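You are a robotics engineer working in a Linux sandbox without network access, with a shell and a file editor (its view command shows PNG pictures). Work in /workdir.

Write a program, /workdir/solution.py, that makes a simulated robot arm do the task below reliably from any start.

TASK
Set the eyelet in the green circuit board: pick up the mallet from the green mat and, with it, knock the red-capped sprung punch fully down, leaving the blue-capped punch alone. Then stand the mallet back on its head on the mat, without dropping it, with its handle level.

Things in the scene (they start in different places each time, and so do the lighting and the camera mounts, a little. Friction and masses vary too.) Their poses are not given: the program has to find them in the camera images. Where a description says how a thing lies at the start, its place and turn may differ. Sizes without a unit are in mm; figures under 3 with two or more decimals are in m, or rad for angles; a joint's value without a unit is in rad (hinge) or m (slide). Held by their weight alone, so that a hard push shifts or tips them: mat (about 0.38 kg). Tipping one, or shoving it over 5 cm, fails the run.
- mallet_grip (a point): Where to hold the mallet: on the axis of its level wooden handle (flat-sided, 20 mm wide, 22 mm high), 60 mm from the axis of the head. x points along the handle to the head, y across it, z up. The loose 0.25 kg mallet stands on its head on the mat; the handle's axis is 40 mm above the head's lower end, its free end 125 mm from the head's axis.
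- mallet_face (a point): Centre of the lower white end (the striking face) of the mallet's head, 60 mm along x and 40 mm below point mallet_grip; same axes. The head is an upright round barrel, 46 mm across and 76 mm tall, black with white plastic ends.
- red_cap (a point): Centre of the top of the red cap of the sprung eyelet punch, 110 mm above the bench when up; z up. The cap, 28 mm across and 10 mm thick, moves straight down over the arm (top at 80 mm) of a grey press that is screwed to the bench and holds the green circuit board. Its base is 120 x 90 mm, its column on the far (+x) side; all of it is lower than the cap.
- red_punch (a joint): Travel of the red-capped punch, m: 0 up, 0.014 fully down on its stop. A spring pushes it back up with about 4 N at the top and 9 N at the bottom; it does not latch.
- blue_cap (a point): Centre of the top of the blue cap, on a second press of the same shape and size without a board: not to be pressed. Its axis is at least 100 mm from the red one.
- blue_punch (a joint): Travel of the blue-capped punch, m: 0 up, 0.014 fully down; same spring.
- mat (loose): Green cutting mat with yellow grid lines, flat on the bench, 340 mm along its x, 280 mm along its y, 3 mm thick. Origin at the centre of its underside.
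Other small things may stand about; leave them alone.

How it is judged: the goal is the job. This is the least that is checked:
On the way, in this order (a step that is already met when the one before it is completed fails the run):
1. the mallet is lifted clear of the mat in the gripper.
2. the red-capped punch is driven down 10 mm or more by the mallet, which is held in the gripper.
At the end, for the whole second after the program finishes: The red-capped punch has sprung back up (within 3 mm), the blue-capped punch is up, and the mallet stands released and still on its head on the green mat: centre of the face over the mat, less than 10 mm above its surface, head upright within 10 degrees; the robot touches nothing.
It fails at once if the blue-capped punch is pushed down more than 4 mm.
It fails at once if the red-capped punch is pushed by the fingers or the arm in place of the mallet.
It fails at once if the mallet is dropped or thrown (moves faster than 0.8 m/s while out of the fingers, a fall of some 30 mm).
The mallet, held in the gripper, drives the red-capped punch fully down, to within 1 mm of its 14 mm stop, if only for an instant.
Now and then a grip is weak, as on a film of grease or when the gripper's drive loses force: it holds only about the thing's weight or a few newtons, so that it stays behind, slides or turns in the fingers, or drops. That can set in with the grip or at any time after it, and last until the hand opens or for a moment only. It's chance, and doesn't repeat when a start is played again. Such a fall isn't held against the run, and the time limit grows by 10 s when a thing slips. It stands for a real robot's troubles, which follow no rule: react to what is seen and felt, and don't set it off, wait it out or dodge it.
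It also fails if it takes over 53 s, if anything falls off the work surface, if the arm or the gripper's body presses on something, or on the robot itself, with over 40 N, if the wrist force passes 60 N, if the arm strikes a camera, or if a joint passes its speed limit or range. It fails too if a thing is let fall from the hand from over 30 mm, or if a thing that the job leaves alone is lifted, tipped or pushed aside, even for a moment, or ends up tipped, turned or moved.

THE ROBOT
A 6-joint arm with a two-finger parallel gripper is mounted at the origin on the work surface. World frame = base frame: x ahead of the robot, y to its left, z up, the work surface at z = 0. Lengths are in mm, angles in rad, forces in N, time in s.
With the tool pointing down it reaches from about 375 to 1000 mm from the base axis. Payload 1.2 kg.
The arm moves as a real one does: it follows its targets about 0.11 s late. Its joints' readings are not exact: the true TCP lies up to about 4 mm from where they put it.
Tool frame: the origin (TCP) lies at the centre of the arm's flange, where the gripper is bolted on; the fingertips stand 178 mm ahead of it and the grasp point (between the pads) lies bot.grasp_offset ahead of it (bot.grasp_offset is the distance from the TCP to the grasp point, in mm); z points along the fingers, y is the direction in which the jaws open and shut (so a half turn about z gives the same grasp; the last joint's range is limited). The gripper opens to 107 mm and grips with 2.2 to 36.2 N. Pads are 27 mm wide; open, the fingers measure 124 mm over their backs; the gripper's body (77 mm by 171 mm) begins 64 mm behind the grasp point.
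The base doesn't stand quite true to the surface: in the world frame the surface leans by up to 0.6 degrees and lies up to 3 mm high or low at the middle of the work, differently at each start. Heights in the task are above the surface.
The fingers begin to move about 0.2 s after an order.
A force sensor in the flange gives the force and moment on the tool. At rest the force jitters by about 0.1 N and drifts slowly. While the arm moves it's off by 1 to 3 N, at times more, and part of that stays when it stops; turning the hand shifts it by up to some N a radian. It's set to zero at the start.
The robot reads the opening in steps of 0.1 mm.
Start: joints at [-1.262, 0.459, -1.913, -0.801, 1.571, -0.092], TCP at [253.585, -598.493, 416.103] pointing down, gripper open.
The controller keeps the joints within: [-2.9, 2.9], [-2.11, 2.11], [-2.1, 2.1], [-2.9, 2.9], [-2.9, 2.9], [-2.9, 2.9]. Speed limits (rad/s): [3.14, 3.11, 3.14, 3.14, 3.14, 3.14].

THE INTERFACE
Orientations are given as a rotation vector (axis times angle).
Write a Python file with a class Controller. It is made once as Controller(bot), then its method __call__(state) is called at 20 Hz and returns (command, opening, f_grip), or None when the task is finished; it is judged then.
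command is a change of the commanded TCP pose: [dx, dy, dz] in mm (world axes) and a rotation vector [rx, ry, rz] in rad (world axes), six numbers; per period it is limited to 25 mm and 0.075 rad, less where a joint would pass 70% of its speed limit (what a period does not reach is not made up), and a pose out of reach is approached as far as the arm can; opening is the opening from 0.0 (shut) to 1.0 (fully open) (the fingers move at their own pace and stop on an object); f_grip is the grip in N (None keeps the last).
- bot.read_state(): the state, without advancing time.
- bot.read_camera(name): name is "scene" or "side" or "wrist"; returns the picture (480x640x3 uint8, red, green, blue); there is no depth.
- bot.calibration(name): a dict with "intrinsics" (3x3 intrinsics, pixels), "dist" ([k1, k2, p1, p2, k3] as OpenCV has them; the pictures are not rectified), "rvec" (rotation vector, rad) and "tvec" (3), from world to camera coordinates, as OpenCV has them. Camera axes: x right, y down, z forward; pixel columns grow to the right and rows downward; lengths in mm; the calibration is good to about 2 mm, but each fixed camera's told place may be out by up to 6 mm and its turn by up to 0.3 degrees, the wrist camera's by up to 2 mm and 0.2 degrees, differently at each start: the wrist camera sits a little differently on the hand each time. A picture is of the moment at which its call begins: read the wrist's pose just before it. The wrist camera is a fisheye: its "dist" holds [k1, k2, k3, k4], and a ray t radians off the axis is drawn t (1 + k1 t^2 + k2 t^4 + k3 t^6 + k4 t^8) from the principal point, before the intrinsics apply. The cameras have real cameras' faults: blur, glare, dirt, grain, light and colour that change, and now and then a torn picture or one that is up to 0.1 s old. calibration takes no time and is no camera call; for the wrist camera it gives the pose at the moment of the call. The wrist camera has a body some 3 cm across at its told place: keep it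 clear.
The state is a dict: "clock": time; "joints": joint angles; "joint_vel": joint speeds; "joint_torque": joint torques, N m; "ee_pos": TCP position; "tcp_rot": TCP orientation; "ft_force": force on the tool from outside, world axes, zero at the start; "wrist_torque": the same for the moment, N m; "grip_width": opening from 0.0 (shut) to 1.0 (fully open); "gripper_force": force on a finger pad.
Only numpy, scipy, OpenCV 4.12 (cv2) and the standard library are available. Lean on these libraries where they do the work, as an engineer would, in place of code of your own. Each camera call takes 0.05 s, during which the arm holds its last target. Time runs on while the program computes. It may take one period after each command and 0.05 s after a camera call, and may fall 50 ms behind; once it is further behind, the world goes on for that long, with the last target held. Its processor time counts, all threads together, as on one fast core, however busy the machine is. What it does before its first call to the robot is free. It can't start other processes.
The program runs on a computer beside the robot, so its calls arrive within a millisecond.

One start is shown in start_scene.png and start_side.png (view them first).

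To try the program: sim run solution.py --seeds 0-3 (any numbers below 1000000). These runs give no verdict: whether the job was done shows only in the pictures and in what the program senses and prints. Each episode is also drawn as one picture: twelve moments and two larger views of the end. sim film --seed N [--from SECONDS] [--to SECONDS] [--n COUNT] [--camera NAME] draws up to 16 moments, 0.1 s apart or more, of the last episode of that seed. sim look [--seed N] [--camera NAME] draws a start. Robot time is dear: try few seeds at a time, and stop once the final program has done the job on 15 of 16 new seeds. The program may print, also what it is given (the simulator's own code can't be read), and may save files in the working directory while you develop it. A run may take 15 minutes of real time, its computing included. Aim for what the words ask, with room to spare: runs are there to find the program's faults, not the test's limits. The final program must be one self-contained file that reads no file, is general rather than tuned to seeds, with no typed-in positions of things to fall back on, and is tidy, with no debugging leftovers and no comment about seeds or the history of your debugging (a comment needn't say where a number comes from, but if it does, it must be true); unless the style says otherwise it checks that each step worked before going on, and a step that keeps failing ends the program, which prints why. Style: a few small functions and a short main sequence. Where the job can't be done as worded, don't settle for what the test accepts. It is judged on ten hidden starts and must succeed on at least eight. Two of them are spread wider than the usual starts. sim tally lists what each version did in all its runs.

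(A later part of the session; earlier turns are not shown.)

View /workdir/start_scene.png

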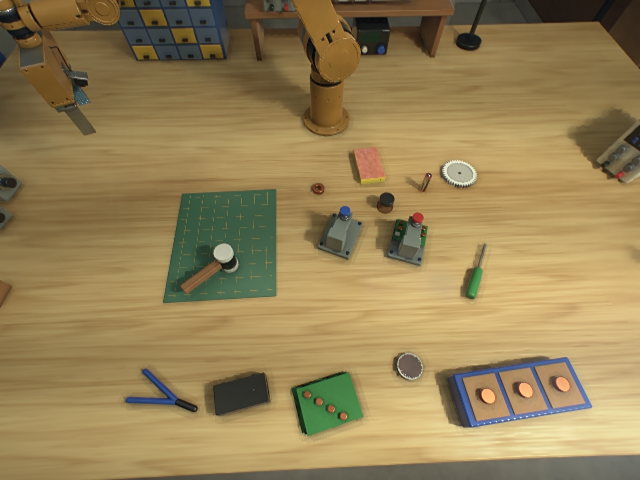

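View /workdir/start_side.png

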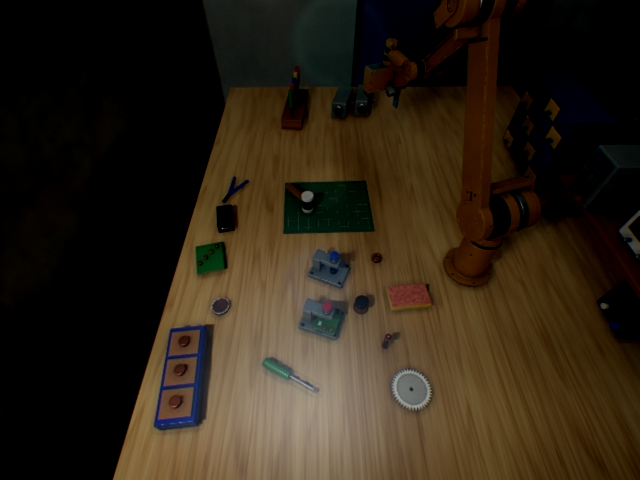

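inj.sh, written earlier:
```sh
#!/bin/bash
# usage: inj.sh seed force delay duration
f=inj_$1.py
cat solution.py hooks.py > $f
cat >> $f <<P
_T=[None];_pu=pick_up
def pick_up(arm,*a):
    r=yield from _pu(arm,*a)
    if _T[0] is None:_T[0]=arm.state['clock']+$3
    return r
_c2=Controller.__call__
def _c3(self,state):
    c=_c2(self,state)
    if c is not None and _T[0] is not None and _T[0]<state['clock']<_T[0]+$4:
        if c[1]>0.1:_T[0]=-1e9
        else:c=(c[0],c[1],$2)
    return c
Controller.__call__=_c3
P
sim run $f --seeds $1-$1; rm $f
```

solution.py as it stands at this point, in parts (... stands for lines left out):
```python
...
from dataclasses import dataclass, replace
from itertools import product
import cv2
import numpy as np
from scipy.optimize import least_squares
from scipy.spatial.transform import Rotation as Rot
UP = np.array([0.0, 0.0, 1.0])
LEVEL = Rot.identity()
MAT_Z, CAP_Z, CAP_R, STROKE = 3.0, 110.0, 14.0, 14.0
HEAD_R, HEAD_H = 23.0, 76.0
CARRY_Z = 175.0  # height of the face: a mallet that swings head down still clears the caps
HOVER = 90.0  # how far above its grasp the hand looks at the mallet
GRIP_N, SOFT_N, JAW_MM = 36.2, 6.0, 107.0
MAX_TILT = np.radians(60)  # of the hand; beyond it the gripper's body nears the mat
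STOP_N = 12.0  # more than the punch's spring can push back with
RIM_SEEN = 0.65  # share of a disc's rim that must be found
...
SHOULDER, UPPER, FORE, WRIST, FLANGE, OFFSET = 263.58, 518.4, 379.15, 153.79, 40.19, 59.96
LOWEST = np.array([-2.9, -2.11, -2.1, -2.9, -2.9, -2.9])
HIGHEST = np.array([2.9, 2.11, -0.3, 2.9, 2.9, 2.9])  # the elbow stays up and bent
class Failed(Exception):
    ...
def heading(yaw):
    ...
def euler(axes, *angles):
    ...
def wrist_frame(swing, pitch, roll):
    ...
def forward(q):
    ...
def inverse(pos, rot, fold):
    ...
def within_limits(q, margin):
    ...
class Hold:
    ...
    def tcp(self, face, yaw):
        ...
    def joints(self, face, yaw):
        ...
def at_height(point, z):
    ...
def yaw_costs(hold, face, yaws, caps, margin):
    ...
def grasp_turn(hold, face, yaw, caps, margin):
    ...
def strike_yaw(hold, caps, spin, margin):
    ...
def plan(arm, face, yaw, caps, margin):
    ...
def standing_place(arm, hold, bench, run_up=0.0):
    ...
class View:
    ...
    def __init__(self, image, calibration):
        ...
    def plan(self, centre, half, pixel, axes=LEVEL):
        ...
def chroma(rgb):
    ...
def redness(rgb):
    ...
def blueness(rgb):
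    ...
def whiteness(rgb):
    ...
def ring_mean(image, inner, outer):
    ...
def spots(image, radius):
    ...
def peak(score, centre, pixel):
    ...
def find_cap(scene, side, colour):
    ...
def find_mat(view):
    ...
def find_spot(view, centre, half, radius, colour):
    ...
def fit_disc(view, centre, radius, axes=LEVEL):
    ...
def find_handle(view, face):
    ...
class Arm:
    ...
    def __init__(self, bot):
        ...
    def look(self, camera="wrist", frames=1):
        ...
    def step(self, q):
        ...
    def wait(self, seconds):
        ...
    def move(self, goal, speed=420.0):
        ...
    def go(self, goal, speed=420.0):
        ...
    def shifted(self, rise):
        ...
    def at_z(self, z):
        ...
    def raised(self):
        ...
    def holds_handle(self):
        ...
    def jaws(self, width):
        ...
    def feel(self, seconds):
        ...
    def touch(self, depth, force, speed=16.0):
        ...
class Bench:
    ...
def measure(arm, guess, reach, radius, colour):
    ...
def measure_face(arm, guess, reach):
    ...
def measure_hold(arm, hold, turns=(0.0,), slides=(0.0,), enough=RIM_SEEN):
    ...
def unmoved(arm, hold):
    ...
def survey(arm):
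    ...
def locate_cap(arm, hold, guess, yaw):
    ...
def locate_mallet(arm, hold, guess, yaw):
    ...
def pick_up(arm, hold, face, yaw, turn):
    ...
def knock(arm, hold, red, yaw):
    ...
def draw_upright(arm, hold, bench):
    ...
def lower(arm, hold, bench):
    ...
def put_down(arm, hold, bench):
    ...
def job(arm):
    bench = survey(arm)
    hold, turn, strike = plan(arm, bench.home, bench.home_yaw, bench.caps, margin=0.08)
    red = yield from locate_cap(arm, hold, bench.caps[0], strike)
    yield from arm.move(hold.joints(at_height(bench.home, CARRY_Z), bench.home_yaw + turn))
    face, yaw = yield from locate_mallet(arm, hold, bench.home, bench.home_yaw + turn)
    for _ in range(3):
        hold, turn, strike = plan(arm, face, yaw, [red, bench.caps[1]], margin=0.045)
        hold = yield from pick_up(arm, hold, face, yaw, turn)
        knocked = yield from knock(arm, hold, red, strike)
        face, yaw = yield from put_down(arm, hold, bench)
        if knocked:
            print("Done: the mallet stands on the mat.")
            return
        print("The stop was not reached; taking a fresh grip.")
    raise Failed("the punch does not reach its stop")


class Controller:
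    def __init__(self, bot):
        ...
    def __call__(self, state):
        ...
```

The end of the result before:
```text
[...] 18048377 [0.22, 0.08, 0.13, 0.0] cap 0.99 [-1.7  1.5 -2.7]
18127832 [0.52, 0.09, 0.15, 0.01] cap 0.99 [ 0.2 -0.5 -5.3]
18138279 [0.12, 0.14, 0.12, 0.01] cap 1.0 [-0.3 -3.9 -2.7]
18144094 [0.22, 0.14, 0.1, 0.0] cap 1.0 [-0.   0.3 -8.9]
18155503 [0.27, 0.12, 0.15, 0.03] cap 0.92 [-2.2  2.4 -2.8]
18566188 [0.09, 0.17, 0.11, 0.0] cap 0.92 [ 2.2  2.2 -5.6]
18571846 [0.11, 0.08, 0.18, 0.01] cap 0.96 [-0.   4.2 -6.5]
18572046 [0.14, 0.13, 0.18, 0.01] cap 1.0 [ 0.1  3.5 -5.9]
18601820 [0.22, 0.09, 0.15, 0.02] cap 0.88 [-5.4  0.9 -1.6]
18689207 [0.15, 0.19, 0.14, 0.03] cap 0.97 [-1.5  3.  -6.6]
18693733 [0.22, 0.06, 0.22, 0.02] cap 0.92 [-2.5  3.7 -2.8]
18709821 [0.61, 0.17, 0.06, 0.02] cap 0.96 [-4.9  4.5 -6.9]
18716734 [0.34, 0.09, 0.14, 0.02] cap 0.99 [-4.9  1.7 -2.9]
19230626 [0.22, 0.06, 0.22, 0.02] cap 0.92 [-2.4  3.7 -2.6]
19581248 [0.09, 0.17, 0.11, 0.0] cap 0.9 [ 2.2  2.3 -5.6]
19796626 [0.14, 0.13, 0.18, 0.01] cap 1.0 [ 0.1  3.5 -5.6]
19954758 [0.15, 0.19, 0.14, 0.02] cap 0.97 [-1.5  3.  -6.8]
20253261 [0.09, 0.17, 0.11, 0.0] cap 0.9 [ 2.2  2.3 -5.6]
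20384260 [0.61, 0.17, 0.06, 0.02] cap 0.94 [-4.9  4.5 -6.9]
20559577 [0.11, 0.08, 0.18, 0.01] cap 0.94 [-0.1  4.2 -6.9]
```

```bash
cd /workdir; sed -i 's/margin=0.08)/margin=0.07)/; s/margin=0.045)/margin=0.04)/' solution.py; cp hooks.py hooks0.py; cat >> hooks.py <<'E'
def grasp_turn(hold, face, yaw, caps, margin):
    turns = np.array([-.33,.33])
    cost = yaw_costs(hold, face, yaw + turns, caps, margin)
    return cost.min(), turns[cost.argmin()]
E
./inj.sh 21 4 7.5 99; mv hooks0.py hooks.py; cat solution.py
```

```text
seed 21: ran (33.52 s, 0.77 s of it while the program computed)
  peaks (forces smoothed over 0.04 s; joint_speed as a share of its limit): {'wrist_N': 13.27, 'joint_speed': 0.36}
  printed:
      6.9 locate_cap [680.1 231.4 110. ]
      12.9 pick_up (-1, 5, 61.3, 39.4)
    The punch has hit its stop (18.4 N).
      19.8 knock True
    The mallet hangs in the fingers; righting it on the mat.
      32.1 put_down (array([ 552.7, -289.4,    4. ]), np.float64(4.982915014443811))
    Done: the mallet stands on the mat.
    d/r_21137856.pkl
seed 21 drawn, picture: /workdir/pics/film_45_21.png
1 run
"""Knock the red punch down with the mallet, then stand the mallet back on the mat.

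Lengths are in mm, angles in rad, forces in N. Motions are generators of one command per period.
"""
from dataclasses import dataclass, replace
from itertools import product

import cv2
import numpy as np
from scipy.optimize import least_squares
from scipy.spatial.transform import Rotation as Rot

UP = np.array([0.0, 0.0, 1.0])
LEVEL = Rot.identity()
MAT_Z, CAP_Z, CAP_R, STROKE = 3.0, 110.0, 14.0, 14.0
HEAD_R, HEAD_H = 23.0, 76.0
CARRY_Z = 175.0  # height of the face: a mallet that swings head down still clears the caps
HOVER = 90.0  # how far above its grasp the hand looks at the mallet
GRIP_N, SOFT_N, JAW_MM = 36.2, 6.0, 107.0
MAX_TILT = np.radians(60)  # of the hand; beyond it the gripper's body nears the mat
STOP_N = 12.0  # more than the punch's spring can push back with
RIM_SEEN = 0.65  # share of a disc's rim that must be found

# Link lengths, fitted to the robot's joint and TCP readings.
SHOULDER, UPPER, FORE, WRIST, FLANGE, OFFSET = 263.58, 518.4, 379.15, 153.79, 40.19, 59.96
LOWEST = np.array([-2.9, -2.11, -2.1, -2.9, -2.9, -2.9])
HIGHEST = np.array([2.9, 2.11, -0.3, 2.9, 2.9, 2.9])  # the elbow stays up and bent


class Failed(Exception):
    """The job can't go on."""


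# ---------------------------------------------------------------- kinematics

def heading(yaw):
    return np.stack([np.cos(yaw), np.sin(yaw), np.zeros_like(yaw)], -1)


def euler(axes, *angles):
    return Rot.from_euler(axes, np.stack(np.broadcast_arrays(*angles), -1))


def wrist_frame(swing, pitch, roll):
    return euler("ZYZ", swing, pitch, roll - np.pi / 2) * Rot.from_matrix([[0, 0, 1], [0, -1, 0], [1, 0, 0]])


def forward(q):
    """TCP position and rotation for the joint angles q."""
    links, pitch = np.array([UPPER, FORE, WRIST]), np.cumsum([q[1], -q[2], q[3]])
    rot = wrist_frame(q[0], pitch[2], q[4]) * Rot.from_euler("z", q[5])
    wrist = [links @ np.sin(pitch), OFFSET, SHOULDER + links @ np.cos(pitch)]
    return Rot.from_euler("z", q[0]).apply(wrist) + FLANGE * rot.apply(UP), rot


def inverse(pos, rot, fold):
    """Joint angles for TCP poses, with the wrist link pointing out (fold 1) or folded back (-1)."""
    axis = rot.apply(UP)
    (x, y, z), (ax, ay, az) = (pos - FLANGE * axis).T, axis.T
    with np.errstate(invalid="ignore"):
        swing = np.arctan2(y, x) - np.arcsin(np.minimum(OFFSET / np.hypot(x, y), 1))
        cos, sin = np.cos(swing), np.sin(swing)
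        roll = fold * np.arccos(ax * sin - ay * cos)
        pitch = np.arctan2(-fold * az, fold * (ax * cos + ay * sin)) % (2 * np.pi)
        out, high = x * cos + y * sin - WRIST * np.sin(pitch), z - SHOULDER - WRIST * np.cos(pitch)
        elbow = np.arccos((out ** 2 + high ** 2 - UPPER ** 2 - FORE ** 2) / (2 * UPPER * FORE))
    lean = np.arctan2(out, high) - np.arctan2(FORE * np.sin(elbow), UPPER + FORE * np.cos(elbow))
    spin = (wrist_frame(swing, pitch, roll).inv() * rot).as_rotvec().T[2]
    return np.stack([swing, lean, -elbow, pitch - lean - elbow, roll, spin], -1)


def within_limits(q, margin):
    return np.all((q > LOWEST + margin) & (q < HIGHEST - margin), -1)


# ---------------------------------------------------------------- planning

@dataclass(frozen=True)
class Hold:
    """How the hand holds the upright mallet. The head is always on the wrist camera's side."""
    fold: int
    tilt: float  # of the fingers, about the jaw axis, from straight down towards the head
    length: float  # from the TCP to the grasp point
    back: float = 60.0  # the grasp point lies this far behind the face ...
    above: float = 40.0  # ... and this far above it

    def tcp(self, face, yaw):
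        rot = euler("ZYX", yaw, -self.tilt, np.pi)
        return face - self.back * heading(yaw) + self.above * UP - self.length * rot.apply(UP), rot

    def joints(self, face, yaw):
        return inverse(*self.tcp(face, yaw), self.fold)


def at_height(point, z):
    return point * [1, 1, 0] + z * UP


def yaw_costs(hold, face, yaws, caps, margin):
    """Cost of coming straight down to face with each yaw: infinite if out of reach, high near a press."""
    ok = [within_limits(hold.joints(p, yaws), margin) for p in (face - 20 * UP, at_height(face, CARRY_Z))]
    pos, rot = hold.tcp(face, yaws)
    cost = np.where(np.all(ok, 0), 0.0, np.inf)
    for point in [cap + offset for cap in caps for offset in ([0, 0, 0], [60, 0, -20])]:
        local = rot.inv().apply(point - pos)
        beyond = np.abs(local) - [38.5, 85.5, hold.length - 64]  # the gripper's body
        cost += np.maximum(30 - np.linalg.norm(np.maximum(beyond, 0), axis=-1), 0)
    return cost


def grasp_turn(hold, face, yaw, caps, margin):
    """(cost, turn of the hand from the handle). Where the last joint falls short, the jaws turn the mallet."""
    turns = np.linspace(-0.4, 0.4, 41)
    cost = yaw_costs(hold, face, yaw + turns, caps, margin) + 10 * np.abs(turns)
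    return cost.min(), turns[cost.argmin()]


def strike_yaw(hold, caps, spin, margin):
    """(cost, yaw) over the red cap, with the handle away from the blue one and the last joint near spin."""
    red, blue = caps
    yaws = np.linspace(-np.pi, np.pi, 120, endpoint=False)
    cost = yaw_costs(hold, red, yaws, [], margin) + 0.3 * np.abs(hold.joints(red, yaws)[:, 5] - spin)
    cost += np.maximum(110 - np.linalg.norm(red - 100 * heading(yaws) - blue, axis=-1), 0) / 10
    return cost.min(), yaws[cost.argmin()]


def plan(arm, face, yaw, caps, margin):
    """The hold, grasp turn and strike yaw that reach both mallet and red cap, margin inside the joint limits."""
    options = []
    for fold, tilt in product((1, -1), np.radians(np.arange(0, 51, 5))):
        hold = Hold(fold, tilt, arm.bot.grasp_offset)
        cost, turn = grasp_turn(hold, face, yaw, caps, margin)
        more, strike = strike_yaw(hold, caps, hold.joints(face, yaw + turn)[5], margin)
        options.append((cost + more + 8 * tilt + 0.8 * (fold * arm.q[4] < 0), hold, turn, strike))
    cost, *best = min(options, key=lambda option: option[0])
    if not np.isfinite(cost):
        raise Failed("no hold reaches both the mallet and the red cap")
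    return best


def standing_place(arm, hold, bench, run_up=0.0):
    """A reachable place and yaw for the mallet, between the mat's centre and where it first stood."""
    yaws, options = np.linspace(-np.pi, np.pi, 72, endpoint=False), []
    for face in np.linspace(bench.mat, bench.home, 4):
        cost = sum(yaw_costs(hold, face + ahead * heading(yaws), yaws, bench.caps, 0.04) for ahead in {0.0, run_up})
        cost += 0.5 * np.abs(hold.joints(face, yaws)[:, 5] - arm.q[5])
        cost += (np.linalg.norm(hold.tcp(face, yaws)[0] - bench.mat, axis=-1) + np.linalg.norm(face - bench.mat)) / 100
        options.append((cost.min(), face, yaws[cost.argmin()]))
    cost, face, yaw = min(options, key=lambda option: option[0])
    if not np.isfinite(cost):
        raise Failed("the mallet can't be stood upright within reach")
    return face, yaw


# ---------------------------------------------------------------- vision

class View:
    """A picture with its calibration."""

    def __init__(self, image, calibration):
        self.image = image
        self.intrinsics, self.dist, rvec, self.tvec = (
            np.array(calibration[key], float) for key in ("intrinsics", "dist", "rvec", "tvec"))
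        self.rot = Rot.from_rotvec(rvec).as_matrix()
        self.eye = -self.rot.T @ self.tvec
        self.lens = cv2.fisheye if len(self.dist) == 4 else cv2

    def plan(self, centre, half, pixel, axes=LEVEL):
        """The picture redrawn on a square about centre; columns run along the x of axes, rows along its y."""
        n, steps = int(half / pixel), self.rot @ axes.as_matrix()[:, :2] * pixel
        to_pixel = np.linalg.inv(np.column_stack([steps, self.rot @ centre + self.tvec - n * steps.sum(1)]))
        maps = self.lens.initUndistortRectifyMap(
            self.intrinsics, self.dist, np.eye(3), to_pixel, (2 * n + 1, 2 * n + 1), cv2.CV_32FC1)
        return cv2.remap(self.image, *maps, cv2.INTER_LINEAR).astype(np.float32)


def chroma(rgb):
    return np.moveaxis(rgb / (rgb.sum(-1, keepdims=True) + 20), -1, 0)


def redness(rgb):
    r, g, b = chroma(rgb)
    return np.maximum(r - g - 1.5 * np.maximum(g - b, 0), 0)


def blueness(rgb):
    r, g, b = chroma(rgb)
    return np.maximum(b - np.maximum(r, g), 0)


def whiteness(rgb):
    return 2 * rgb.min(-1) - rgb.max(-1)


def ring_mean(image, inner, outer):
    n = int(np.ceil(outer))
    distance = np.hypot(*np.mgrid[-n:n + 1, -n:n + 1])
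    kernel = ((distance >= inner) & (distance <= outer)).astype(np.float32)
    return cv2.filter2D(image, -1, kernel / kernel.sum())


def spots(image, radius):
    """How well a disc of this radius, in pixels, stands out at each place."""
    return ring_mean(image, 0, 0.9 * radius) - ring_mean(image, 1.15 * radius, 1.6 * radius)


def peak(score, centre, pixel):
    place = cv2.minMaxLoc(score)[3]
    return centre + np.append((np.array(place) - len(score) // 2) * pixel, 0)


def find_cap(scene, side, colour):
    """A coloured spot that both fixed cameras see at the cap's height, with a grey press beyond it."""
    centre = np.array([600, 0, CAP_Z])
    first, second = (cv2.dilate(np.maximum(spots(colour(view.plan(centre, 600, 2)), CAP_R / 2), 0), np.ones((5, 5)))
                     for view in (scene, side))
    grey = np.clip(1 - 4 * np.ptp(chroma(scene.plan(centre + [35, 0, -30], 600, 2)), axis=0), 0, 1)
    return peak(cv2.blur(np.sqrt(first * (second + 0.03)) * ring_mean(grey, 0, 6), (5, 5)), centre, 2)


def find_mat(view):
    """Centre of the largest green patch."""
    centre = np.array([600, 0, MAT_Z])
    r, g, b = chroma(cv2.blur(view.plan(centre, 700, 2), (3, 3)))
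    green = cv2.morphologyEx(((g > r + 0.02) & (g > b)).astype(np.uint8), cv2.MORPH_CLOSE, np.ones((5, 5)))
    outlines = cv2.findContours(green, cv2.RETR_EXTERNAL, cv2.CHAIN_APPROX_SIMPLE)[0]
    if not outlines:
        raise Failed("the mat is not in sight")
    middle = cv2.minAreaRect(max(outlines, key=cv2.contourArea))[0]
    return centre + np.append(2 * np.array(middle) - 700, 0)


def find_spot(view, centre, half, radius, colour):
    return peak(spots(colour(view.plan(centre, half, 2)), radius / 2), centre, 2)


def fit_disc(view, centre, radius, axes=LEVEL):
    """Fit the rim of a disc near centre: (share of the rim seen, its centre as ranged by its size)."""
    pixel, rays = 0.4, heading(np.linspace(0, 2 * np.pi, 72, endpoint=False))
    for slack in (0.35, 0.15):
        image = cv2.GaussianBlur(view.plan(centre, (1 + slack) * radius, pixel, axes), (0, 0), 1.5)
        n, first = len(image) // 2, int((1 - slack) * radius / pixel)
        polar = cv2.warpPolar(image, (n, len(rays)), (n, n), n, cv2.INTER_LINEAR)
        edge = np.linalg.norm(np.gradient(polar, axis=1), axis=2)[:, first:].argmax(1) + first
        sight = axes.inv().apply(view.eye - centre)
        clean = rays @ sight < 0.12 * abs(sight[2])  # the side that shows its flank has no clean edge
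        rim = (rays[:, :2] * edge[:, None] * pixel)[clean]
        fit = least_squares(lambda p: np.hypot(*(rim - p[:2]).T) - p[2], [0, 0, radius], loss="cauchy", f_scale=0.5)
        centre = centre + axes.apply([*fit.x[:2], 0])
    seen = np.mean((np.abs(fit.fun) < 0.8) & (edge[clean] > first) & (edge[clean] < n - 1))
    return seen, view.eye + (centre - view.eye) * radius / fit.x[2]


def find_handle(view, face):
    """Yaw from the handle to the head: the strip from the head that is browner than its flanks."""
    r, g, _ = chroma(cv2.blur(view.plan(face + 47 * UP, 140, 1), (3, 3)))
    yaws, along, across = np.meshgrid(np.radians(np.arange(0, 360, 0.5)), np.arange(35, 120, 3),
                                      np.arange(-19, 20, 2), indexing="ij")
    x = 140 - along * np.cos(yaws) - across * np.sin(yaws)
    y = 140 - along * np.sin(yaws) + across * np.cos(yaws)
    brown = (r - g)[np.rint(y).astype(int), np.rint(x).astype(int)]
    score = np.where(np.abs(across) < 10, brown, -brown).mean((1, 2))
    return yaws[score.argmax(), 0, 0]


# ---------------------------------------------------------------- motion

class Arm:
    """Keeps the commanded joint angles and turns their changes into TCP commands."""

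    def __init__(self, bot):
        self.bot, self.state = bot, bot.read_state()
        self.q, self.opening, self.grip = np.array(self.state["joints"]), 1.0, GRIP_N

    def look(self, camera="wrist", frames=1):
        calibration = self.bot.calibration(camera)
        pictures = np.sort([self.bot.read_camera(camera) for _ in range(frames)], 0)
        return View(pictures[frames // 2], calibration)

    def step(self, q):
        if not within_limits(q, 0):
            raise Failed("a pose is out of reach")
        (pos0, rot0), (pos1, rot1) = forward(self.q), forward(q)
        self.q = q
        yield np.r_[pos1 - pos0, (rot1 * rot0.inv()).as_rotvec()], self.opening, self.grip

    def wait(self, seconds):
        for _ in range(round(20 * seconds)):
            yield from self.step(self.q)

    def move(self, goal, speed=420.0):
        """Run smoothly to the joint angles goal; speed is the TCP's highest, in mm/s."""
        if not within_limits(goal, 0):
            raise Failed("a pose is out of reach")
        start = self.q
        poses = [forward(q) for q in np.linspace(start, goal, 11)]
        seconds = max(max(10 * np.linalg.norm(p1 - p0) / speed, 10 * (r1 * r0.inv()).magnitude() / 1.4)
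                      for (p0, r0), (p1, r1) in zip(poses, poses[1:]))
        periods = int(np.ceil(20 * max(seconds, np.abs(goal - start).max() / 2.0, 0.05)))
        rate = np.convolve(np.ones(periods), np.hanning(min(periods, 12) + 3)[1:-1])
        for share in np.cumsum(rate) / rate.sum():
            yield from self.step(start + share * (goal - start))

    def go(self, goal, speed=420.0):
        """Move, settle and make sure of having arrived."""
        for _ in range(3):
            yield from self.move(goal, speed)
            yield from self.wait(0.25)
            if np.abs(self.state["joints"] - goal).max() < 0.015:
                return
            self.q = np.array(self.state["joints"])
        raise Failed("the arm does not reach its target")

    def shifted(self, rise):
        pos, rot = forward(self.q)
        return inverse(pos + rise * UP, rot, np.sign(self.q[4]))

    def at_z(self, z):
        return self.shifted(z - forward(self.q)[0][2])

    def raised(self):
        """The present pose with the grasp point at carrying height."""
        return self.at_z(CARRY_Z + Hold.above - self.bot.grasp_offset * forward(self.q)[1].apply(UP)[2])

    def holds_handle(self):
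        return 15 < self.state["grip_width"] * JAW_MM < 30

    def jaws(self, width):
        """Open or shut the fingers and wait until they stand still."""
        self.opening = width / JAW_MM
        yield from self.wait(0.3)
        for _ in range(15):
            before = self.state["grip_width"]
            yield from self.wait(0.1)
            if abs(self.state["grip_width"] - before) < 0.002:
                return

    def feel(self, seconds):
        """The upward forces on the tool while its target stands still."""
        forces = []
        for _ in range(round(20 * seconds)):
            yield from self.step(self.q)
            forces.append(self.state["ft_force"][2])
        return forces

    def touch(self, depth, force, speed=16.0):
        """Feel down by at most depth; the TCP's height at contact, or None."""
        rest = np.mean((yield from self.feel(0.2)))
        felt = []
        for _ in range(round(20 * depth / speed)):
            yield from self.step(self.shifted(-speed / 20))
            felt = felt + [self.state["ee_pos"][2]] if self.state["ft_force"][2] - rest > force else []
            if len(felt) == 2:
                return felt[0]
        return None


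# ---------------------------------------------------------------- the job

@dataclass(frozen=True)
class Bench:
    """Rough places, as the fixed cameras see them at the start."""
    mat: np.ndarray
    home: np.ndarray  # the mallet's face
    home_yaw: float
    caps: list  # red, blue


def measure(arm, guess, reach, radius, colour):
    """Centre of a level disc within reach of guess, by the wrist camera, or None."""
    for _ in range(3):
        view = arm.look()
        seen, centre = fit_disc(view, find_spot(view, guess, reach + radius, radius, colour), radius)
        if seen > RIM_SEEN and abs(centre[2] - guess[2]) < 25:
            return centre
    return None


def measure_face(arm, guess, reach):
    """Centre of the standing mallet's face, found from the top of its head, or None."""
    top = measure(arm, guess + HEAD_H * UP, reach, HEAD_R, whiteness)
    return None if top is None else top - HEAD_H * UP


def measure_hold(arm, hold, turns=(0.0,), slides=(0.0,), enough=RIM_SEEN):
    """The hold as the wrist camera sees it now, trying these turns and slides in the fingers, or None."""
    for _ in range(2):
        pos, rot = forward(arm.state["joints"])
        view, grasp, fits = arm.look(), pos + hold.length * rot.apply(UP), []
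        for turn, slide in product(turns, slides):
            axes = rot * euler("XY", np.pi, hold.tilt + turn)
            guess = np.array([hold.back + slide, 0, HEAD_H - hold.above])
            seen, top = fit_disc(view, grasp + axes.apply(guess), HEAD_R, axes)
            top = axes.inv().apply(top - grasp)
            miss = np.linalg.norm(top - guess)
            if seen > enough and miss < 15:
                fits.append((miss - 30 * seen, turn, top))
        if fits:
            _, turn, top = min(fits, key=lambda fit: fit[0])
            return replace(hold, tilt=hold.tilt + turn, back=top[0], above=HEAD_H - top[2])
    return None


def unmoved(arm, hold):
    """Whether the mallet still sits in the fingers as hold says. A drooping head would knock too softly."""
    for _ in range(2):
        now = measure_hold(arm, hold, enough=0.4)
        if now is not None and np.hypot(now.back - hold.back, now.above - hold.above) < 2.5:
            return True
    return False


def survey(arm):
    scene, side = arm.look("scene", 3), arm.look("side", 3)
    mat = find_mat(scene)
    home = find_spot(scene, mat + HEAD_H * UP, 200, HEAD_R, whiteness) - HEAD_H * UP
    caps = [find_cap(scene, side, colour) for colour in (redness, blueness)]
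    return Bench(mat, home, find_handle(scene, home), caps)


def locate_cap(arm, hold, guess, yaw):
    yield from arm.go(hold.joints(at_height(guess, CARRY_Z), yaw))
    cap = measure(arm, guess, 30, CAP_R, redness)
    if cap is None:
        raise Failed("the wrist camera does not find the red cap")
    return at_height(cap, CAP_Z)


def locate_mallet(arm, hold, guess, yaw):
    """Look down on the mallet and see that it stands on its head; its face and yaw."""
    yield from arm.go(hold.joints(guess + HOVER * UP, yaw), 300)
    for reach in (30, 140):
        face = measure_face(arm, guess, reach)
        if face is not None:
            return face, find_handle(arm.look(), face)
    raise Failed("no mallet is seen standing on the mat")


def pick_up(arm, hold, face, yaw, turn):
    """Grip the handle and try the grip with a small lift; the hold as measured."""
    yaw, width = yaw + turn, 65 + 100 * abs(turn)
    arm.opening, arm.grip = width / JAW_MM, GRIP_N
    if np.abs(hold.joints(face + HOVER * UP, yaw) - arm.q).max() > 0.3:
        yield from arm.move(arm.raised())
        yield from arm.go(hold.joints(at_height(face, CARRY_Z), yaw))
    yield from arm.move(hold.joints(face + 60 * UP, yaw))
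    yield from arm.go(hold.joints(face + 5 * UP, yaw), 200)
    for _ in range(5):
        face = measure_face(arm, face, 10)
        if face is None:
            raise Failed("the mallet does not stand between the fingers")
        yield from arm.go(hold.joints(face, yaw), 100)
        yield from arm.jaws(0)
        taken = measure_hold(arm, hold)
        if taken is not None and arm.holds_handle():
            yield from arm.go(arm.shifted(10), 80)
            if unmoved(arm, taken) and arm.state["gripper_force"] > 0.8 * GRIP_N:
                return taken
            yield from arm.move(hold.joints(face + 2 * UP, yaw), 80)
        print("The grip does not hold; gripping again.")
        yield from arm.jaws(width)
    raise Failed("the mallet does not stay in the fingers")


def knock(arm, hold, red, yaw):
    """Feel for the red cap, draw back and knock it down. True once the stop has been felt."""
    aim = red + 5 * heading(yaw)  # the cap a little towards the hand shortens the lever on the grip
    for place in (arm.raised(), hold.joints(at_height(aim, CARRY_Z), yaw)):
        yield from arm.go(place)
        if not unmoved(arm, hold):
            return False
    for depth in (STROKE + 3.5, STROKE + 5.5):
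        yield from arm.go(hold.joints(aim + 14 * UP, yaw), 250)
        contact = (yield from arm.touch(30, 3.0)) if unmoved(arm, hold) else None
        if contact is None:
            return False
        yield from arm.go(arm.at_z(contact + 25), 200)
        if not unmoved(arm, hold):
            return False
        rest = np.mean((yield from arm.feel(0.15)))
        yield from arm.move(arm.at_z(contact - depth), 300)
        force = max((yield from arm.feel(0.25))) - rest
        if force > STOP_N and contact - arm.state["ee_pos"][2] > STROKE:
            print(f"The punch has hit its stop ({force:.1f} N).")
            return True
    return False


def draw_upright(arm, hold, bench):
    """Right a mallet that hangs head down: set the rim of its face on the mat and draw the handle back."""
    print("The mallet hangs in the fingers; righting it on the mat.")
    hold = Hold(hold.fold, min(hold.tilt + np.radians(45), MAX_TILT), hold.length)
    face, yaw = standing_place(arm, hold, bench, run_up=125.0)
    start = face + 125 * heading(yaw)
    yield from arm.move(hold.joints(at_height(start, CARRY_Z), yaw), 300)
    yield from arm.go(hold.joints(start + 110 * UP, yaw), 200)
    rest = arm.state["ft_force"][2]
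    yield from arm.touch(98, 3.0, speed=30.0)
    height = forward(arm.q)[0][2] - hold.tcp(face, yaw)[0][2]
    for point in (start + height * UP - 35 * heading(yaw), face + 12 * UP):
        for command in arm.move(hold.joints(point, yaw), 80):
            if arm.state["ft_force"][2] - rest > 10:  # a firm grip would jam the handle under the gripper's body
                arm.grip = SOFT_N
            yield command
    return hold, face, yaw


def lower(arm, hold, bench):
    """Bring the mallet down on the mat, tilting the hand by as much as it has turned in the fingers."""
    yield from arm.go(arm.raised(), 300)
    hold = measure_hold(arm, hold, np.radians([-6, -3, 0])) or hold
    for _ in range(3):
        face, yaw = standing_place(arm, hold, bench)
        yield from arm.go(hold.joints(at_height(face, CARRY_Z), yaw))
        if not arm.holds_handle():
            print("The mallet has fallen.")
            return hold, face, yaw
        if unmoved(arm, hold):
            yield from arm.go(hold.joints(face + 14 * UP, yaw), 300)
            if (yield from arm.touch(30, 2.0)) is None and arm.holds_handle() and unmoved(arm, hold):
                raise Failed("the mat is not felt")
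            return hold, face, yaw
        turned = measure_hold(arm, hold, np.radians(np.arange(-24, 50, 4)), (0, 12))
        if turned is None or turned.tilt > MAX_TILT:
            break
        hold = turned
    return (yield from draw_upright(arm, hold, bench))


def put_down(arm, hold, bench):
    """Lower the mallet, let go and see that it stands; its face and yaw."""
    hold, face, yaw = yield from lower(arm, hold, bench)
    yield from arm.jaws(75)
    return (yield from locate_mallet(arm, hold, face, yaw))


def job(arm):
    bench = survey(arm)
    hold, turn, strike = plan(arm, bench.home, bench.home_yaw, bench.caps, margin=0.07)
    red = yield from locate_cap(arm, hold, bench.caps[0], strike)
    yield from arm.move(hold.joints(at_height(bench.home, CARRY_Z), bench.home_yaw + turn))
    face, yaw = yield from locate_mallet(arm, hold, bench.home, bench.home_yaw + turn)
    for _ in range(3):
        hold, turn, strike = plan(arm, face, yaw, [red, bench.caps[1]], margin=0.04)
        hold = yield from pick_up(arm, hold, face, yaw, turn)
        knocked = yield from knock(arm, hold, red, strike)
        face, yaw = yield from put_down(arm, hold, bench)
        if knocked:
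            print("Done: the mallet stands on the mat.")
            return
        print("The stop was not reached; taking a fresh grip.")
    raise Failed("the punch does not reach its stop")


class Controller:
    def __init__(self, bot):
        self.arm = Arm(bot)
        self.commands = job(self.arm)

    def __call__(self, state):
        self.arm.state = state
        try:
            return next(self.commands, None)
        except Failed as reason:
            print("Stopped:", reason)
            return None
```

```bash
cd /workdir; python3 - <<'E'
s=open('solution.py').read()
def rep(a,b):
    global s
    assert a in s,a
    s=s.replace(a,b)
rep('''    hold = measure_hold(arm, hold, np.radians([-6, -3, 0])) or hold
''','''    hold = turned_hold(arm, hold) or hold
''')
rep('''        turned = measure_hold(arm, hold, np.radians(np.arange(-24, 50, 4)), (0, 12))
        if turned is None or turned.tilt > MAX_TILT:
''','''        turned = turned_hold(arm, hold)
        if turned is None:
''')
rep('def unmoved(','''def turned_hold(arm, hold):
    """The hold after a turn in the fingers, or None if tilting the hand can't make up for it."""
    turns = np.arange(np.radians(-24), min(np.radians(50), MAX_TILT - hold.tilt), np.radians(4))
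    return measure_hold(arm, hold, turns, slides=(0, 12))


def unmoved(''')
rep('arm.touch(30, 2.0)','arm.touch(30, 3.5)')
rep('LEVEL = Rot.identity()\n','LEVEL = Rot.identity()\nAHEAD = np.array([600.0, 0.0, 0.0])  # middle of the square in front of the robot that is searched\n')
rep('np.array([600, 0, CAP_Z])','AHEAD + CAP_Z * UP');rep('np.array([600, 0, MAT_Z])','AHEAD + MAT_Z * UP')
rep('''    caps: list  # red, blue
''','''    caps: list  # red, blue

    def on_mat(self, face):
        return np.linalg.norm(face - self.mat) < 125 or np.linalg.norm(face - self.home) < 45
''')
rep('''    for _ in range(3):
        hold, turn, strike = plan(arm, face''','''    knocked = False
    for _ in range(3):
        hold, turn, strike = plan(arm, face''')
rep('knocked = yield from knock(arm, hold, red, strike)','knocked = knocked or (yield from knock(arm, hold, red, strike))')
rep('        if knocked:\n','        if knocked and bench.on_mat(face):\n')
rep('''        print("The stop was not reached; taking a fresh grip.")
    raise Failed("the punch does not reach its stop")''','''        print("The mallet has slipped; taking a fresh grip.")
    raise Failed("the mallet does not end on the mat" if knocked else "the punch does not reach its stop")''')
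rep('''np.linalg.norm(face - self.mat) < 125 or np.linalg.norm(face - self.home) < 45''','''any(np.linalg.norm(face - place) < reach
                   for place, reach in zip(np.linspace(self.mat, self.home, 4), (125, 90, 55, 20)))''')
open('solution.py','w').write(s)
E
sim run solution.py --seeds 100-107 | grep -v drawn
```

```text
seed 100: ran (28.76 s, 0.56 s of it while the program computed)
  peaks (forces smoothed over 0.04 s; joint_speed as a share of its limit): {'wrist_N': 12.6, 'joint_speed': 0.33}
  printed:
    The punch has hit its stop (16.0 N).
    Done: the mallet stands on the mat.
seed 101: ran (25.27 s, 0.52 s of it while the program computed)
  peaks (forces smoothed over 0.04 s; joint_speed as a share of its limit): {'wrist_N': 15.5, 'joint_speed': 0.35}
  printed:
    The punch has hit its stop (18.7 N).
    Done: the mallet stands on the mat.
seed 102: ran (29.18 s, 0.48 s of it while the program computed)
  peaks (forces smoothed over 0.04 s; joint_speed as a share of its limit): {'wrist_N': 14.04, 'joint_speed': 0.29}
  printed:
    The punch has hit its stop (18.5 N).
    Done: the mallet stands on the mat.
seed 103: ran (30.14 s, 0.44 s of it while the program computed)
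  peaks (forces smoothed over 0.04 s; joint_speed as a share of its limit): {'wrist_N': 13.07, 'joint_speed': 0.43}
  printed:
    The grip does not hold; gripping again.
    The grip does not hold; gripping again.
    The punch has hit its stop (15.2 N).
    Done: the mallet stands on the mat.
seed 104: ran (26.57 s, 0.92 s of it while the program computed)
  peaks (forces smoothed over 0.04 s; joint_speed as a share of its limit): {'wrist_N': 13.1, 'joint_speed': 0.27}
  printed:
    The punch has hit its stop (18.3 N).
    Done: the mallet stands on the mat.
seed 105: ran (23.58 s, 0.53 s of it while the program computed)
  peaks (forces smoothed over 0.04 s; joint_speed as a share of its limit): {'wrist_N': 13.85, 'joint_speed': 0.46}
  printed:
    The punch has hit its stop (17.5 N).
    Done: the mallet stands on the mat.
seed 106: ran (26.62 s, 0.42 s of it while the program computed)
  peaks (forces smoothed over 0.04 s; joint_speed as a share of its limit): {'wrist_N': 14.64, 'joint_speed': 0.35}
  printed:
    The punch has hit its stop (17.3 N).
    Done: the mallet stands on the mat.
seed 107: ran (26.27 s, 0.57 s of it while the program computed)
  peaks (forces smoothed over 0.04 s; joint_speed as a share of its limit): {'wrist_N': 16.0, 'joint_speed': 0.39}
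  printed:
    The punch has hit its stop (19.4 N).
    Done: the mallet stands on the mat.
8 run
```

```bash
cd /workdir; sim run solution.py --seeds 108-115 | grep -v drawn; python3 -c "
import cv2,glob,numpy as np
o=[]
for s in range(100,116):
    I=cv2.imread(sorted(glob.glob(f'pics/film_*_{s}.png'))[-1]);c=cv2.resize(I[675+130:675+410,600+130:600+430],None,fx=1.6,fy=1.6,interpolation=cv2.INTER_CUBIC);cv2.putText(c,str(s),(5,25),0,.8,(0,255,255),2);o.append(c)
cv2.imwrite('m.png',np.vstack([np.hstack(o[i:i+4]) for i in range(0,16,4)]))"
```

View /workdir/m.png

```text
seed 108: ran (25.37 s, 0.47 s of it while the program computed)
  peaks (forces smoothed over 0.04 s; joint_speed as a share of its limit): {'wrist_N': 14.17, 'joint_speed': 0.34}
  printed:
    The punch has hit its stop (18.3 N).
    Done: the mallet stands on the mat.
seed 109: ran (27.42 s, 0.62 s of it while the program computed)
  peaks (forces smoothed over 0.04 s; joint_speed as a share of its limit): {'wrist_N': 15.63, 'joint_speed': 0.39}
  printed:
    The punch has hit its stop (22.7 N).
    Done: the mallet stands on the mat.
seed 110: ran (26.07 s, 0.53 s of it while the program computed)
  peaks (forces smoothed over 0.04 s; joint_speed as a share of its limit): {'wrist_N': 16.03, 'joint_speed': 0.47}
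  printed:
    The punch has hit its stop (19.4 N).
    Done: the mallet stands on the mat.
seed 111: ran (25.44 s, 0.59 s of it while the program computed)
  peaks (forces smoothed over 0.04 s; joint_speed as a share of its limit): {'wrist_N': 14.7, 'joint_speed': 0.41}
  printed:
    The punch has hit its stop (18.9 N).
    Done: the mallet stands on the mat.
seed 112: ran (27.51 s, 0.46 s of it while the program computed)
  peaks (forces smoothed over 0.04 s; joint_speed as a share of its limit): {'wrist_N': 13.43, 'joint_speed': 0.26}
  printed:
    The punch has hit its stop (18.1 N).
    Done: the mallet stands on the mat.
seed 113: ran (24.95 s, 0.55 s of it while the program computed)
  peaks (forces smoothed over 0.04 s; joint_speed as a share of its limit): {'wrist_N': 14.42, 'joint_speed': 0.33}
  printed:
    The punch has hit its stop (19.4 N).
    Done: the mallet stands on the mat.
seed 114: ran (25.98 s, 0.43 s of it while the program computed)
  peaks (forces smoothed over 0.04 s; joint_speed as a share of its limit): {'wrist_N': 14.82, 'joint_speed': 0.33}
  printed:
    The punch has hit its stop (17.1 N).
    Done: the mallet stands on the mat.
seed 115: ran (30.83 s, 0.53 s of it while the program computed)
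  peaks (forces smoothed over 0.04 s; joint_speed as a share of its limit): {'wrist_N': 13.97, 'joint_speed': 0.38}
  printed:
    The grip does not hold; gripping again.
    The grip does not hold; gripping again.
    The punch has hit its stop (17.6 N).
    Done: the mallet stands on the mat.
8 run
```

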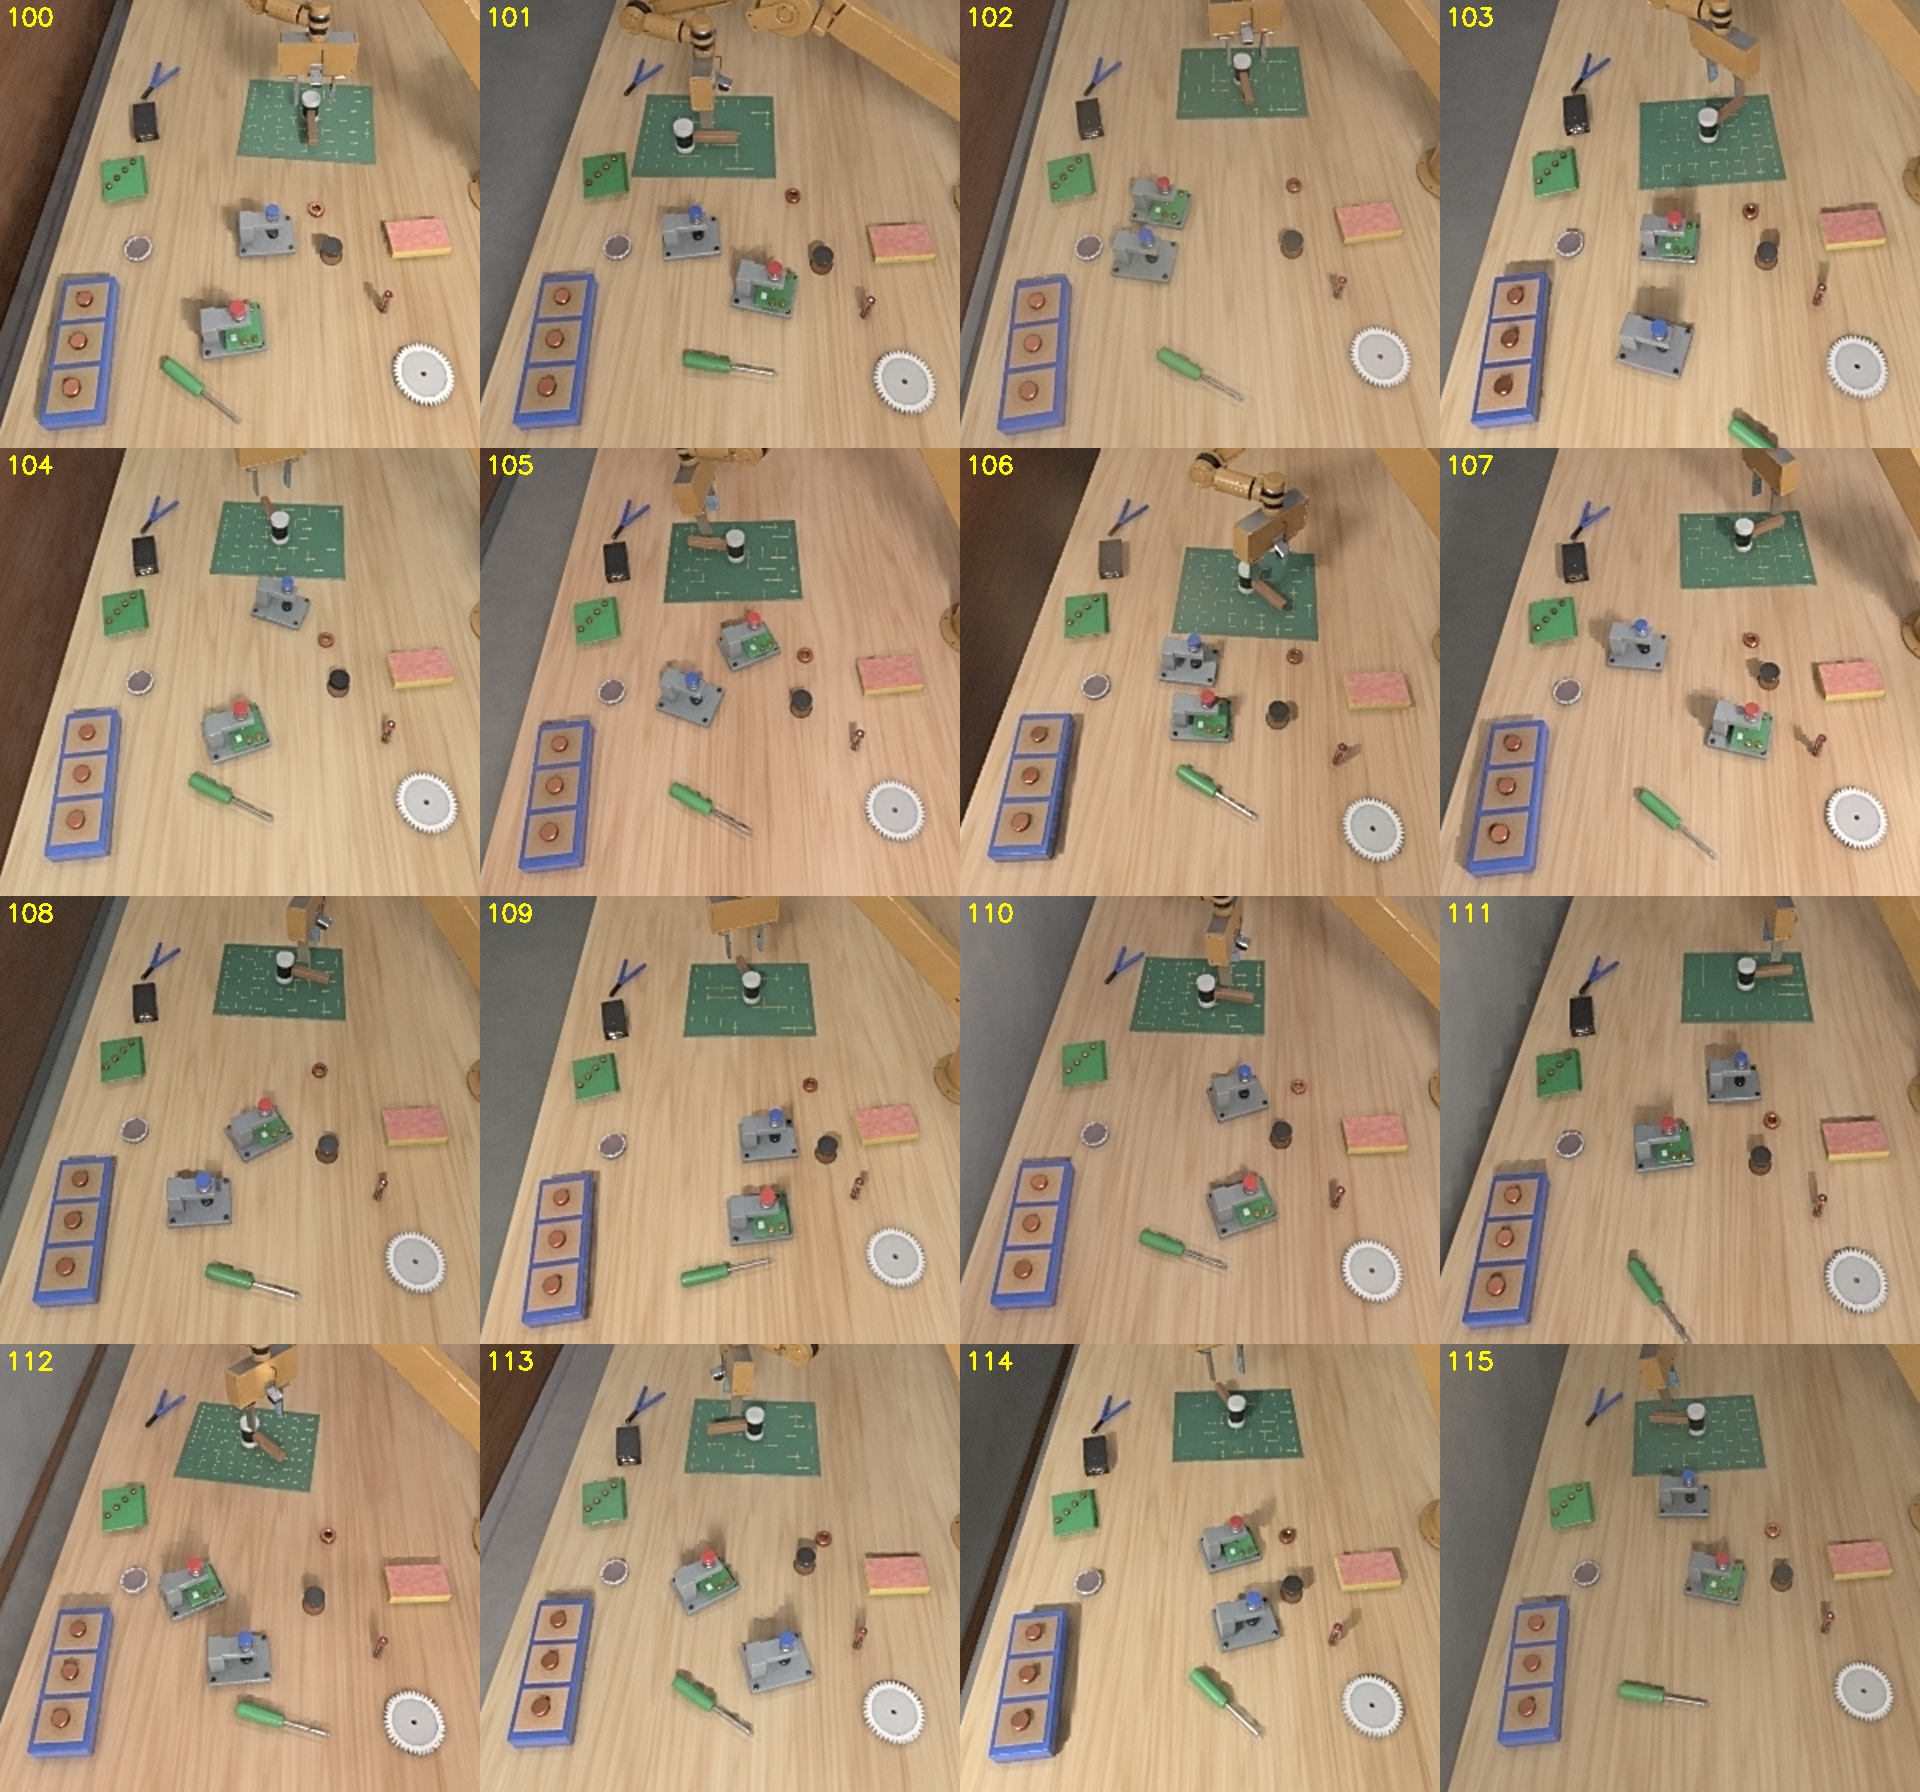

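```bash
cd /workdir; sim tally | tail -25; rm -rf d __pycache__ m.png m2.png f.png inj.sh; find . -maxdepth 1 -name '*.py' ! -name solution.py -delete; ls; wc -l solution.py; grep -nE "seed|open\(|pickle" solution.py
```

```text
versions 1-5: 27 runs
version 6, dev.py: 8 runs, on seeds 13-20; peak wrist force 17 N, highest fall 0 mm, largest shift of a thing to be left alone 0 mm
version 7, inj_13.py: 1 runs, on seeds 13; peak wrist force 60 N, highest fall 0 mm, largest shift of a thing to be left alone 0 mm
version 8, inj_14.py: 1 runs, on seeds 14; peak wrist force 46 N, highest fall 0 mm, largest shift of a thing to be left alone 0 mm
version 9, inj_17.py: 1 runs, on seeds 17; peak wrist force 16 N, highest fall 0 mm, largest shift of a thing to be left alone 0 mm
version 10, inj_13.py: 1 runs, on seeds 13; peak wrist force 59 N, highest fall 1 mm, largest shift of a thing to be left alone 0 mm
version 11, inj_14.py: 1 runs, on seeds 14; peak wrist force 14 N, highest fall 1 mm, largest shift of a thing to be left alone 0 mm
version 12, inj_19.py: 1 runs, on seeds 19; peak wrist force 14 N, highest fall 0 mm, largest shift of a thing to be left alone 0 mm
version 13, inj_13.py: 1 runs, on seeds 13; peak wrist force 17 N, highest fall 0 mm, largest shift of a thing to be left alone 0 mm
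version 14, inj_20.py: 1 runs, on seeds 20; peak wrist force 14 N, highest fall 0 mm, largest shift of a thing to be left alone 0 mm
version 15, inj_15.py: 1 runs, on seeds 15; peak wrist force 16 N, highest fall 0 mm, largest shift of a thing to be left alone 0 mm
version 16, inj_21.py: 1 runs, on seeds 21; peak wrist force 13 N, highest fall 0 mm, largest shift of a thing to be left alone 0 mm
version 17, solution.py as it stands: 16 runs, on seeds 100-115; peak wrist force 16 N, highest fall 0 mm, largest shift of a thing to be left alone 0 mm
pics
solution.py
start_scene.png
start_side.png
578 solution.py
```

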